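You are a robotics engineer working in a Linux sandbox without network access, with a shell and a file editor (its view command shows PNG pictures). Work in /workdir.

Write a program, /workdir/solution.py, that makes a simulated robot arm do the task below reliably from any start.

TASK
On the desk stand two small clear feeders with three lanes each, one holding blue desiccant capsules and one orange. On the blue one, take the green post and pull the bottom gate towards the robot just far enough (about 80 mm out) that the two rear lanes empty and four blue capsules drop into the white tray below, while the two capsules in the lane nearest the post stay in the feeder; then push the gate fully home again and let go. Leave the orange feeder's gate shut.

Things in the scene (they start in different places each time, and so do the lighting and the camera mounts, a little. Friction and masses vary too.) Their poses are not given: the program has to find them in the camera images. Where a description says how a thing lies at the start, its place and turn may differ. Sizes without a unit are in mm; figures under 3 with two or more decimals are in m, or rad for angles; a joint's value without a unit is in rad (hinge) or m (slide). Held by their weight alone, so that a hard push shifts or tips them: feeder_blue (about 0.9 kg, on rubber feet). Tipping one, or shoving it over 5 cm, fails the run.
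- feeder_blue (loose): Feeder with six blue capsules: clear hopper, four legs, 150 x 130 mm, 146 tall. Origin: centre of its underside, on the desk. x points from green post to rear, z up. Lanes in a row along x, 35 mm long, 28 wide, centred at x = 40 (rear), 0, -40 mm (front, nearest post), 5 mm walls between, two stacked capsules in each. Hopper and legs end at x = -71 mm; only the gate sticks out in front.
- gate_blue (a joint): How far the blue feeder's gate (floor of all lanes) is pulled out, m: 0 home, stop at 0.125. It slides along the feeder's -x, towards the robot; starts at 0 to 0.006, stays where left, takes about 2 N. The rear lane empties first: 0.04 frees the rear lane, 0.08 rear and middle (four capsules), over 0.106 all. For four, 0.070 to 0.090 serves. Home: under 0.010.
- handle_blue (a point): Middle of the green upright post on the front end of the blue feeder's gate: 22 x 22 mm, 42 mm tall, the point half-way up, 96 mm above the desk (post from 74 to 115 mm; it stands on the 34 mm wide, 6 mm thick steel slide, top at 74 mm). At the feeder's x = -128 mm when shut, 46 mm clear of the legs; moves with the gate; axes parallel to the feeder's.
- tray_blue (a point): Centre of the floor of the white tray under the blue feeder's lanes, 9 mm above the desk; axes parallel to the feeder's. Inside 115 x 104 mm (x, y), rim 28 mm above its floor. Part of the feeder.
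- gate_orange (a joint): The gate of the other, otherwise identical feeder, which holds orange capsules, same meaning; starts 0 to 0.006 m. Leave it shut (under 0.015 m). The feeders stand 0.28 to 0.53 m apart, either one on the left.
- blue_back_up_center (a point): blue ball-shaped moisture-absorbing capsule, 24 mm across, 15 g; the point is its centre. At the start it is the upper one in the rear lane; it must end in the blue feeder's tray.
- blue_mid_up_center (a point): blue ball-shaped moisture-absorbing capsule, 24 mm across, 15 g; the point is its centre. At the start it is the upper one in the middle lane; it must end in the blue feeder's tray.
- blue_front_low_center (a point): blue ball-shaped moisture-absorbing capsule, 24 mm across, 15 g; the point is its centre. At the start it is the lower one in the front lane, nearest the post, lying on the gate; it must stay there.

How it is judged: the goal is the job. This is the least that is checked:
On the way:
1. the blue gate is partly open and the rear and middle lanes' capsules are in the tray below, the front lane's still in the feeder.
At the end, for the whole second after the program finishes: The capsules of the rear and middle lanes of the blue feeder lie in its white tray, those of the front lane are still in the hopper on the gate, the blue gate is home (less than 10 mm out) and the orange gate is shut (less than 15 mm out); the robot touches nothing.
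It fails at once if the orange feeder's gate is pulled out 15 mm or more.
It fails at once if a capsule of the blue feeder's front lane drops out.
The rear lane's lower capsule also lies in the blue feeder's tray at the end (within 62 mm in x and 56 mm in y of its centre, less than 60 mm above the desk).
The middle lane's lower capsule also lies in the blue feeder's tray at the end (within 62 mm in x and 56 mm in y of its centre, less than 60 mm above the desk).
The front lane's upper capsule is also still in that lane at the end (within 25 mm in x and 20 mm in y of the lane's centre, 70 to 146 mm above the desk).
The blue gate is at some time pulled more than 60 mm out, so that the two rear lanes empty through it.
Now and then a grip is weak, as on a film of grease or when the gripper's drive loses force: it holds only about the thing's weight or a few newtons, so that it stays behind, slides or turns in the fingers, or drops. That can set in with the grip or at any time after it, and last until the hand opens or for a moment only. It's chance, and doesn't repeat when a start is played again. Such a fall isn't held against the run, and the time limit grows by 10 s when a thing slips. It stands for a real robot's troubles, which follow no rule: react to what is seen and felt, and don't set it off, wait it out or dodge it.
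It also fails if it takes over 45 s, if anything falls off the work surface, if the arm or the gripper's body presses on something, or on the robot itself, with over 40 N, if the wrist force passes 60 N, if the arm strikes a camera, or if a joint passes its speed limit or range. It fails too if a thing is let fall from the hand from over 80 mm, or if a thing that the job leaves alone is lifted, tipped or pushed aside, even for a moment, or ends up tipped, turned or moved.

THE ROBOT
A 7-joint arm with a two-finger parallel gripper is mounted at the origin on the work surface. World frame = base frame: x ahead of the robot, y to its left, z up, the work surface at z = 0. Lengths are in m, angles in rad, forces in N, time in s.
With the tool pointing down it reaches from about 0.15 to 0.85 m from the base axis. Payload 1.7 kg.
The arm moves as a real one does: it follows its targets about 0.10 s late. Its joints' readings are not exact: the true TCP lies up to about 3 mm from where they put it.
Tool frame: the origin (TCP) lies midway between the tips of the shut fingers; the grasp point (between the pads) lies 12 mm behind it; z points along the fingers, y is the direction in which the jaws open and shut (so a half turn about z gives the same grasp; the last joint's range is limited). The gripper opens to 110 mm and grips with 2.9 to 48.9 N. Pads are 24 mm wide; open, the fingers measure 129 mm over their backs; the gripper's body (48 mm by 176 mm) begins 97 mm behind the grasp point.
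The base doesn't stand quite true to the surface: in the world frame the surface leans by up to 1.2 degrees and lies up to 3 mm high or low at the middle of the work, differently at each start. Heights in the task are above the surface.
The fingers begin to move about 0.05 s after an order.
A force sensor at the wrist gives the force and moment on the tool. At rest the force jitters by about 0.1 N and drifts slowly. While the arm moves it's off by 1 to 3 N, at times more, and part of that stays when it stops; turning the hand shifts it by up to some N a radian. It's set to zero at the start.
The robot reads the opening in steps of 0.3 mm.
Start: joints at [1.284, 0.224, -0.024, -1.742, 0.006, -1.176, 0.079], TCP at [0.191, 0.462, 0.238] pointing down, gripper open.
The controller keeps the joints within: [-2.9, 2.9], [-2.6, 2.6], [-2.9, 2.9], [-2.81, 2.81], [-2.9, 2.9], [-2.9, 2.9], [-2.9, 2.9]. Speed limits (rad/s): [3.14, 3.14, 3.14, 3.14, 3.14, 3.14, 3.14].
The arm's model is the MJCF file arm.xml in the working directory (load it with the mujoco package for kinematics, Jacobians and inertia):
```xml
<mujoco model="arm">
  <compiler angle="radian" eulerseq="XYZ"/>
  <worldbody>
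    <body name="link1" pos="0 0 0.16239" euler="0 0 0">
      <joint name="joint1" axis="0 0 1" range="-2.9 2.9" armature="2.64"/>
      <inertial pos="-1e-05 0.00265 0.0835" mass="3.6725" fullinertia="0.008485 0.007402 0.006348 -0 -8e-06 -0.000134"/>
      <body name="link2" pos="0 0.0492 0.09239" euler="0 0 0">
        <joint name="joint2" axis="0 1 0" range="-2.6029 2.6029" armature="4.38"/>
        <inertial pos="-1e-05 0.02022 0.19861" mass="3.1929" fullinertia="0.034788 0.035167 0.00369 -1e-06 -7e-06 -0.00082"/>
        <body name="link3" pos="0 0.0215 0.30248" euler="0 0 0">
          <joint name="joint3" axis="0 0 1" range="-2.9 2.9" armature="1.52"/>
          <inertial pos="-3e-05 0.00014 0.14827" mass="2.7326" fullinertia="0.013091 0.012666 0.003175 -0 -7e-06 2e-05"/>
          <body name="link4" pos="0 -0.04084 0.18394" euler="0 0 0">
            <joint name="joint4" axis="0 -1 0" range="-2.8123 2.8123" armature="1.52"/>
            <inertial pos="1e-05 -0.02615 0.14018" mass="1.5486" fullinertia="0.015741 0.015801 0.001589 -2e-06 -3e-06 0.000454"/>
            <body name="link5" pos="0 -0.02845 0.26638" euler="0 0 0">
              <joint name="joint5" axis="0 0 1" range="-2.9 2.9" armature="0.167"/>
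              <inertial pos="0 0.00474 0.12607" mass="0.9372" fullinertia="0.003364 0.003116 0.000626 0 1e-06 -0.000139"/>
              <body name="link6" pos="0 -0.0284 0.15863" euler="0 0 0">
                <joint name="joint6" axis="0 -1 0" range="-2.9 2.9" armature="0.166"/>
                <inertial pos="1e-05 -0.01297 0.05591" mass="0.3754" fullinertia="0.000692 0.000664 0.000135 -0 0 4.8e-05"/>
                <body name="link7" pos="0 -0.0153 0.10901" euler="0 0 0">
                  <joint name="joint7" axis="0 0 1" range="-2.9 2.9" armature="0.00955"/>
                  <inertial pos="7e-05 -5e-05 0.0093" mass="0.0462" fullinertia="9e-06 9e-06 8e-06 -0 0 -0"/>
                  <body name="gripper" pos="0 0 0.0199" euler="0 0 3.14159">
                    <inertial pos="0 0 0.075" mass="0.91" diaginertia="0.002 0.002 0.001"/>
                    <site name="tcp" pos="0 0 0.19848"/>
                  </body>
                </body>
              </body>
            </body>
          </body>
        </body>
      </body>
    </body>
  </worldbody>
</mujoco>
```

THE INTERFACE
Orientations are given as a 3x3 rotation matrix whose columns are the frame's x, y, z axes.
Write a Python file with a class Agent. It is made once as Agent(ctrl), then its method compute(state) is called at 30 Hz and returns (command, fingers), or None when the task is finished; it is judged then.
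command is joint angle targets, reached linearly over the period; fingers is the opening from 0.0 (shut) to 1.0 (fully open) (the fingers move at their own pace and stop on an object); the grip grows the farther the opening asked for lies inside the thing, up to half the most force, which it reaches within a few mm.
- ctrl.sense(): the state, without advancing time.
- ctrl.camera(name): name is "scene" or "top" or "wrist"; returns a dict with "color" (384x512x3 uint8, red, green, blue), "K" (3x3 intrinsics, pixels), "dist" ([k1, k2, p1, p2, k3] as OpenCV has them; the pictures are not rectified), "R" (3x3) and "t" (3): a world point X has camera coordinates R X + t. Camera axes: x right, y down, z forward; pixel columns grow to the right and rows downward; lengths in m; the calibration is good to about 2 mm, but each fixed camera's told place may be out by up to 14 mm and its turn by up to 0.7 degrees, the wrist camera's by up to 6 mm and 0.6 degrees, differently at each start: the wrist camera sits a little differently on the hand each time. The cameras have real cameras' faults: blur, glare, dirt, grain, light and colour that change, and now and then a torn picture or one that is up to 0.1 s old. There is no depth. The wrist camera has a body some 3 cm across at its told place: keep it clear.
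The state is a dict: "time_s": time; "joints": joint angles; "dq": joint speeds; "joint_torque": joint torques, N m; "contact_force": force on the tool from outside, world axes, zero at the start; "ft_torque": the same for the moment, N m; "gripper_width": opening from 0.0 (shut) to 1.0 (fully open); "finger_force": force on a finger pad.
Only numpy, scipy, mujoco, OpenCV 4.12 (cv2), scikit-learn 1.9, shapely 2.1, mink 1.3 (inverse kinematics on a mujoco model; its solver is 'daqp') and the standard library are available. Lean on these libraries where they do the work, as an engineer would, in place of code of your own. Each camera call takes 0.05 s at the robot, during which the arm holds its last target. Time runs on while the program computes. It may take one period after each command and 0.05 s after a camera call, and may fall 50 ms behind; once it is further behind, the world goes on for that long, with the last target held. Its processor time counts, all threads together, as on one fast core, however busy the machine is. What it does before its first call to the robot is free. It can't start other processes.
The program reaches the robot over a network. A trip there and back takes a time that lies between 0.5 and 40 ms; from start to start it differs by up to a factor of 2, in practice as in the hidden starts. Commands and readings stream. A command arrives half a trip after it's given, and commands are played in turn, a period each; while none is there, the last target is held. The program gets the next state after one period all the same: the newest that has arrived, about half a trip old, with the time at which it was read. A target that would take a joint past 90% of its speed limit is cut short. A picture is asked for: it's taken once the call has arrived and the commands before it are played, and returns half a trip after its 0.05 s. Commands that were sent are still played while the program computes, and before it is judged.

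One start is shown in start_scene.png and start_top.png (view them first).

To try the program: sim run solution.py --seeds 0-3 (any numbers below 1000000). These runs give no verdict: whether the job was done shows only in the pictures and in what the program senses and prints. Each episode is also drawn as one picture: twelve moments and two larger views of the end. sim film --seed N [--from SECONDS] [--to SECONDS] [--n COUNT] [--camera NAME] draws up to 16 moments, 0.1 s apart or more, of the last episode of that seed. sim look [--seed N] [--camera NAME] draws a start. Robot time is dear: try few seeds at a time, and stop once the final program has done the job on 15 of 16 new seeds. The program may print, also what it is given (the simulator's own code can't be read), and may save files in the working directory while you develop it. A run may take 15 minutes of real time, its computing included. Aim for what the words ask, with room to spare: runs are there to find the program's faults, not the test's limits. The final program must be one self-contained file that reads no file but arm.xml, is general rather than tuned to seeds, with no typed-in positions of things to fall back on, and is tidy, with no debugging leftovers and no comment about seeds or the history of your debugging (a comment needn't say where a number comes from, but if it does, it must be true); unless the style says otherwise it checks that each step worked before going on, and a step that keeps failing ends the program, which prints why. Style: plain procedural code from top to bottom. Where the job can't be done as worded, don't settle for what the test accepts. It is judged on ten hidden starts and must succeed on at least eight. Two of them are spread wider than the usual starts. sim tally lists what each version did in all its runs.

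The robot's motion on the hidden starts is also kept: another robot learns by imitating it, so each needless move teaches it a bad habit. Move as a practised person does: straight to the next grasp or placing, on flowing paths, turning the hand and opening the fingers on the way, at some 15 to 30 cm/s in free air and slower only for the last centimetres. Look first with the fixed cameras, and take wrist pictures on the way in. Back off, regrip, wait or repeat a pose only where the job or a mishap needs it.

View /workdir/start_scene.png

View /workdir/start_top.png

```bash
cd /workdir; ls -la; sim --help; sim run --help; sim look --help; sim film --help; nproc
```

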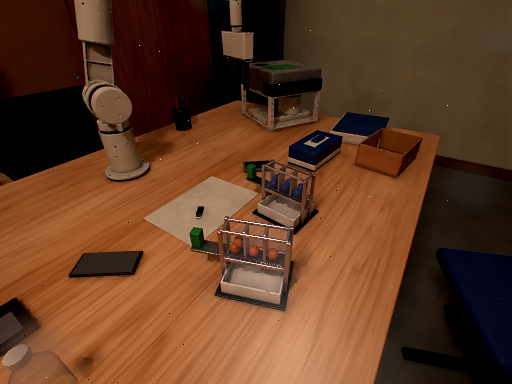

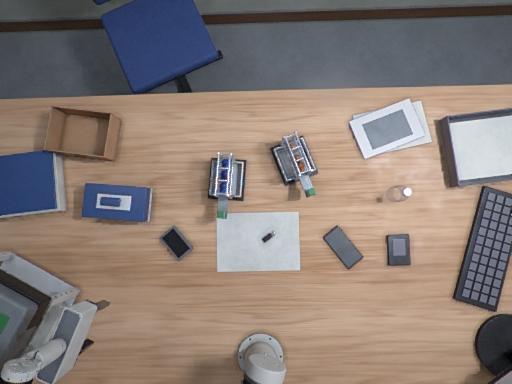

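```text
total 480
drwxr-xr-x  3 agent agent   4096 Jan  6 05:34 .
drwxr-xr-x 23 root  root    4096 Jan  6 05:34 ..
-rw-r--r--  1 agent agent   2395 Jan  1  1970 arm.xml
drwxr-xr-x  2 agent agent   4096 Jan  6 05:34 pics
-rw-r--r--  1 agent agent 215038 Jan  1  1970 start_scene.png
-rw-r--r--  1 agent agent 253988 Jan  1  1970 start_top.png
usage: sim [-h] {run,look,film,tally} ...

positional arguments:
  {run,look,film,tally}

options:
  -h, --help            show this help message and exit
usage: sim run [-h] [--seeds SEEDS] [--film] program

positional arguments:
  program

options:
  -h, --help     show this help message and exit
  --seeds SEEDS
  --film
usage: sim look [-h] [--seed SEED] [--camera CAMERA]

options:
  -h, --help       show this help message and exit
  --seed SEED
  --camera CAMERA
usage: sim film [-h] [--seed SEED] [--from START] [--to STOP] [--n N]
                [--camera CAMERA]

options:
  -h, --help       show this help message and exit
  --seed SEED
  --from START
  --to STOP
  --n N
  --camera CAMERA
4
```

```bash
cd /workdir; sim look --seed 1; sim look --seed 1 --camera wrist; sim look --seed 2 --camera top; ls pics; cat > probe.py <<'E'
import numpy as np, pickle, cv2, os, time
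class Agent:
    def __init__(s, ctrl): s.c=ctrl
    def compute(s, st):
        d={n:s.c.camera(n) for n in ("scene","top","wrist")}
        d['st']=st
        np.set_printoptions(precision=4,suppress=True)
        for n in ("scene","top","wrist"):
            c=d[n]; print(n,c.keys(),c['K'],c['dist'],c['R'],-np.array(c['R']).T@c['t'])
        print(st)
        os.makedirs('data',exist_ok=True)
        pickle.dump(d,open('data/p%d.pkl'%len(os.listdir('data')),'wb'))
        return None
E
sim run probe.py --seeds 0-0; ls data
```

```text
picture: /workdir/pics/look_1.png
picture: /workdir/pics/look_2.png
picture: /workdir/pics/look_3.png
look_1.png
look_2.png
look_3.png
seed 0: ran (1.57 s)
  peaks (forces smoothed over 0.04 s; joint_speed as a share of its limit): {'wrist_N': 0.02, 'joint_speed': 0.0}
  printed:
    scene dict_keys(['color', 'K', 'dist', 'R', 't']) [[263.6089   0.     255.5   ]
     [  0.     263.6089 191.5   ]
     [  0.       0.       1.    ]] [-0.0091  0.0116  0.      0.      0.    ] [[ 0.8237  0.567   0.0069]
     [ 0.3393 -0.4833 -0.807 ]
     [-0.4542  0.6671 -0.5905]] [ 0.8933 -0.479   0.5186]
    top dict_keys(['color', 'K', 'dist', 'R', 't']) [[345.864   0.    254.46 ]
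     [  0.    345.44  193.212]
     [  0.      0.      1.   ]] [-0.0535  0.0622  0.      0.0009 -0.0204] [[-0.013  -0.9999 -0.0096]
     [-0.9973  0.0137 -0.0717]
     [ 0.0718  0.0086 -0.9974]] [ 0.5011 -0.0203  1.2335]
    wrist dict_keys(['color', 'K', 'dist', 'R', 't']) [[217.056   0.    264.492]
     [  0.    231.68  183.692]
     [  0.      0.      1.   ]] [0. 0. 0. 0. 0.] [[ 0.9243 -0.3818  0.0003]
     [-0.367  -0.8883  0.276 ]
     [-0.1051 -0.2552 -0.9612]] [0.204  0.5456 0.417 ]
    {'time_s': 0.0, 'joints': array([ 1.2837,  0.2236, -0.0238, -1.743 ,  0.0058, -1.1758,  0.0792]), 'dq': array([-0.0013, -0.0007, -0.0009, -0.0003,  0.0004,  0.002 ,  0.0005]), 'joint_torque': array([ -0.039 , -21.4948,  -0.8234,  10.3785,  -0.4757,   0.0137,
             0.0041]), 'contact_force': array([0., 0., 0.]), 'ft_torque': array([-0.0022, -0.0014, -0.0033]), 'finger_force': 0.0, 'gripper_width': 1.0001812579300344}
1 run
p0.pkl
```

View /workdir/pics/look_1.png

View /workdir/pics/look_2.png

View /workdir/pics/look_3.png

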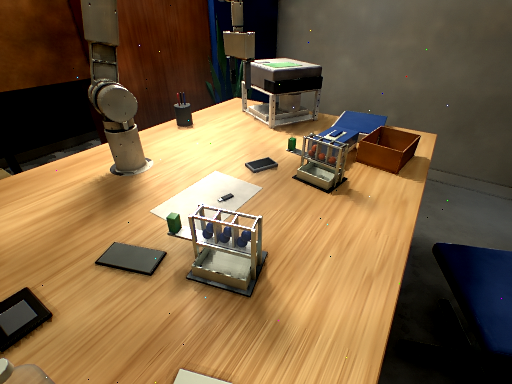

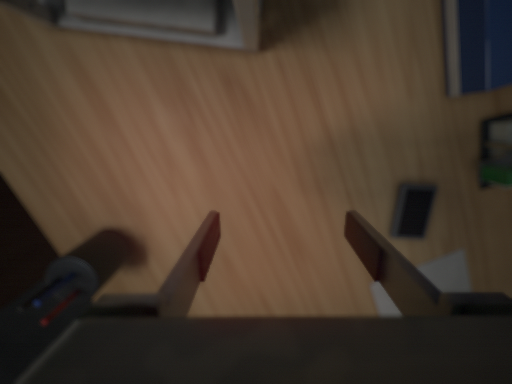

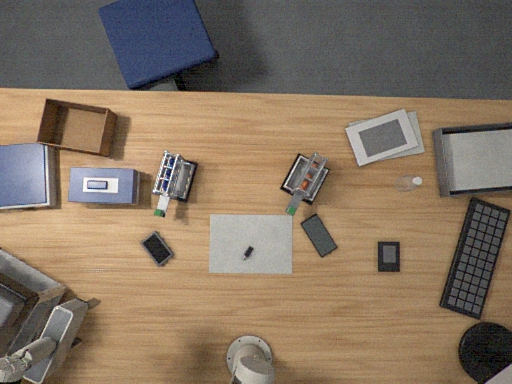

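```bash
cd /workdir; cat > probe.py <<'E'
import numpy as np, pickle, os
class Agent:
    def __init__(s, ctrl): s.c=ctrl
    def compute(s, st):
        d={n:s.c.camera(n) for n in ("scene","top","wrist")}
        d['st']=st
        print(len(os.listdir('data')))
        pickle.dump(d,open('data/p%d.pkl'%len(os.listdir('data')),'wb'))
        return None
E
for i in $(seq 1 11); do sim run probe.py --seeds $i-$i | tr '\n' ' '; echo; done
cat > mont.py <<'E'
import pickle,cv2,numpy as np
for cam,box in (('top',(100,120,400,260)),('scene',(130,100,400,340))):
    ims=[]
    for i in range(12):
        d=pickle.load(open(f'data/p{i}.pkl','rb'))
        im=d[cam]['color'][box[1]:box[3],box[0]:box[2],::-1]
        ims.append(cv2.resize(im,None,fx=2,fy=2,interpolation=cv2.INTER_CUBIC))
    cv2.imwrite(f'pics/m_{cam}.png',np.vstack([np.hstack(ims[i:i+3]) for i in range(0,12,3)]))
E
python3 mont.py
```

View /workdir/pics/m_top.png

View /workdir/pics/m_scene.png

```text
seed 1: ran (1.57 s)   peaks (forces smoothed over 0.04 s; joint_speed as a share of its limit): {'wrist_N': 0.02, 'joint_speed': 0.0}   printed:     1 1 run 
seed 2: ran (1.55 s)   peaks (forces smoothed over 0.04 s; joint_speed as a share of its limit): {'wrist_N': 0.02, 'joint_speed': 0.0}   printed:     2 1 run 
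seed 3: ran (1.57 s)   peaks (forces smoothed over 0.04 s; joint_speed as a share of its limit): {'wrist_N': 0.02, 'joint_speed': 0.0}   printed:     3 1 run 
seed 4: ran (1.54 s)   peaks (forces smoothed over 0.04 s; joint_speed as a share of its limit): {'wrist_N': 0.02, 'joint_speed': 0.0}   printed:     4 1 run 
seed 5: ran (1.55 s)   peaks (forces smoothed over 0.04 s; joint_speed as a share of its limit): {'wrist_N': 0.01, 'joint_speed': 0.0}   printed:     5 1 run 
seed 6: ran (1.55 s)   peaks (forces smoothed over 0.04 s; joint_speed as a share of its limit): {'wrist_N': 0.02, 'joint_speed': 0.0}   printed:     6 1 run 
seed 7: ran (1.56 s)   peaks (forces smoothed over 0.04 s; joint_speed as a share of its limit): {'wrist_N': 0.02, 'joint_speed': 0.0}   printed:     7 1 run 
seed 8: ran (1.57 s)   peaks (forces smoothed over 0.04 s; joint_speed as a share of its limit): {'wrist_N': 0.01, 'joint_speed': 0.0}   printed:     8 1 run 
seed 9: ran (1.57 s)   peaks (forces smoothed over 0.04 s; joint_speed as a share of its limit): {'wrist_N': 0.02, 'joint_speed': 0.0}   printed:     9 1 run 
seed 10: ran (1.55 s)   peaks (forces smoothed over 0.04 s; joint_speed as a share of its limit): {'wrist_N': 0.03, 'joint_speed': 0.0}   printed:     10 1 run 
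seed 11: ran (1.57 s)   peaks (forces smoothed over 0.04 s; joint_speed as a share of its limit): {'wrist_N': 0.01, 'joint_speed': 0.0}   printed:     11 1 run
```

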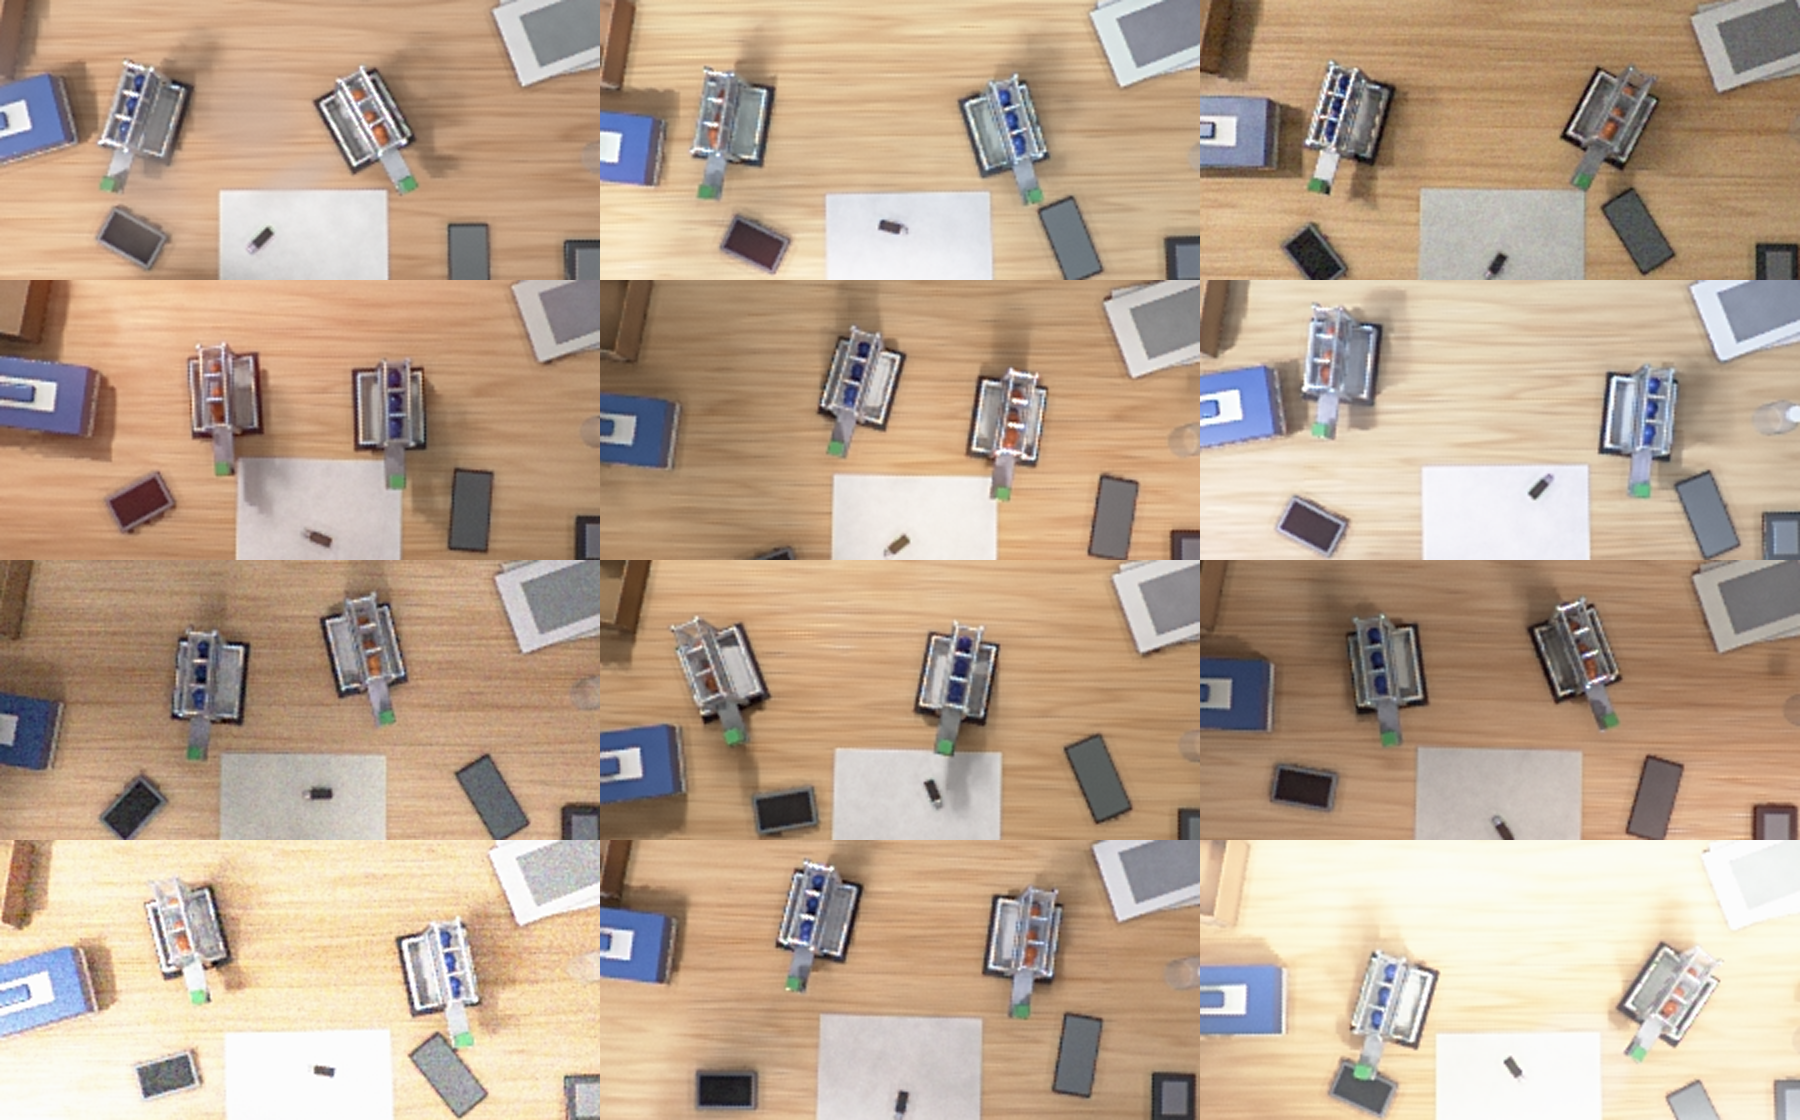

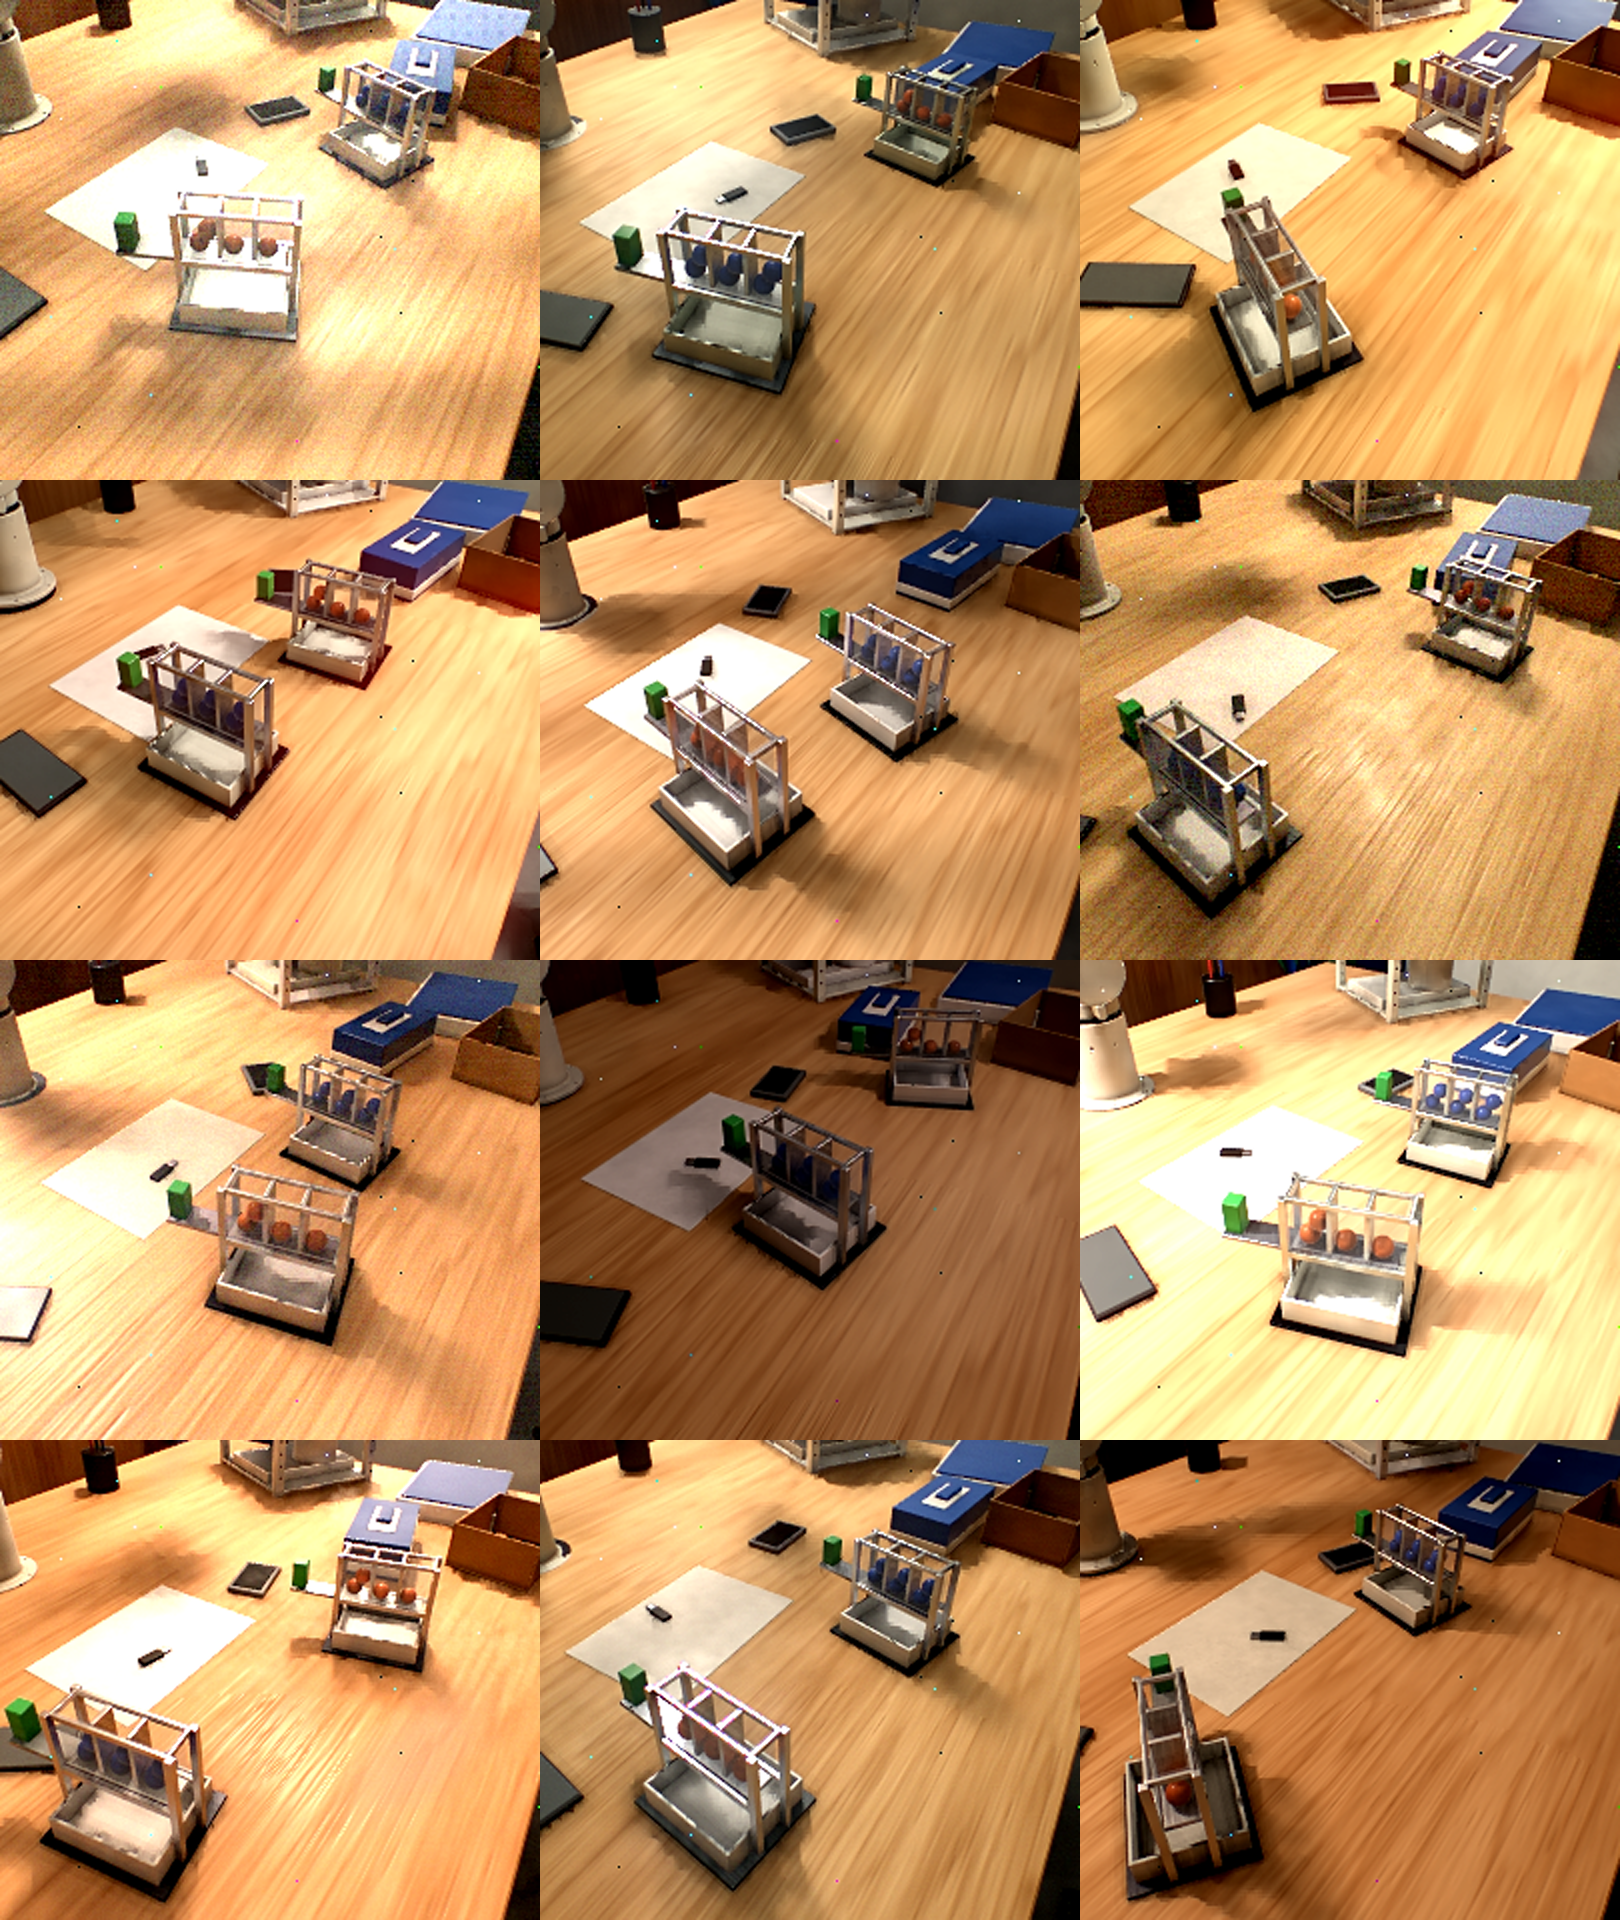

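```bash
cd /workdir; cat > m2.py <<'E'
import pickle,cv2,numpy as np,mujoco
np.set_printoptions(precision=4,suppress=True)
m=mujoco.MjModel.from_xml_path('arm.xml');D=mujoco.MjData(m)
ims=[]
for i in range(12):
    d=pickle.load(open(f'data/p{i}.pkl','rb'));c=d['wrist']
    D.qpos[:]=d['st']['joints'];mujoco.mj_kinematics(m,D)
    p=D.site_xpos[0];R=D.site_xmat[0].reshape(3,3)
    C=-c['R'].T@c['t']
    print(R.T@(C-p),cv2.Rodrigues(c['R']@R)[0].ravel(),c['K'][[0,1,0,1],[0,1,2,2]],c['dist'])
    im=c['color'][:,:,::-1].copy()
    for s in(-1,1):
      for x in (-.012,.012):
        X=c['R']@(p+R@[x,s*.055,0])+c['t'];u=c['K']@X/X[2]
        cv2.circle(im,(int(round(u[0])),int(round(u[1]))),1,(0,255,0),-1)
    ims.append(im)
print(R)
cv2.imwrite('pics/m_w.png',np.vstack([np.hstack(ims[i:i+3]) for i in range(0,12,3)]))
E
python3 m2.py
```

View /workdir/pics/m_w.png

```text
[ 0.0824 -0.0197 -0.1788] [ 0.2192  0.2187 -1.5597] [217.056 231.68  264.492 183.692] [0. 0. 0. 0. 0.]
[ 0.0824 -0.0197 -0.1788] [ 0.2192  0.2187 -1.5597] [217.056 231.68  264.492 183.692] [0. 0. 0. 0. 0.]
[ 0.0824 -0.0197 -0.1788] [ 0.2191  0.2187 -1.5597] [217.056 231.68  264.492 183.692] [0. 0. 0. 0. 0.]
[ 0.0824 -0.0197 -0.1788] [ 0.2192  0.2187 -1.5597] [217.056 231.68  264.492 183.692] [0. 0. 0. 0. 0.]
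[ 0.0824 -0.0197 -0.1788] [ 0.2191  0.2187 -1.5597] [217.056 231.68  264.492 183.692] [0. 0. 0. 0. 0.]
[ 0.0824 -0.0197 -0.1788] [ 0.2192  0.2187 -1.5597] [217.056 231.68  264.492 183.692] [0. 0. 0. 0. 0.]
[ 0.0824 -0.0198 -0.1788] [ 0.2191  0.2187 -1.5597] [217.056 231.68  264.492 183.692] [0. 0. 0. 0. 0.]
[ 0.0824 -0.0197 -0.1788] [ 0.2192  0.2187 -1.5597] [217.056 231.68  264.492 183.692] [0. 0. 0. 0. 0.]
[ 0.0824 -0.0197 -0.1788] [ 0.2192  0.2187 -1.5596] [217.056 231.68  264.492 183.692] [0. 0. 0. 0. 0.]
[ 0.0824 -0.0197 -0.1788] [ 0.2192  0.2187 -1.5597] [217.056 231.68  264.492 183.692] [0. 0. 0. 0. 0.]
[ 0.0824 -0.0197 -0.1788] [ 0.2192  0.2187 -1.5597] [217.056 231.68  264.492 183.692] [0. 0. 0. 0. 0.]
[ 0.0824 -0.0197 -0.1789] [ 0.2191  0.2187 -1.5597] [217.056 231.68  264.492 183.692] [0. 0. 0. 0. 0.]
[[ 0.3819  0.9242 -0.0001]
 [ 0.9242 -0.3819 -0.0002]
 [-0.0002 -0.0001 -1.    ]]
```

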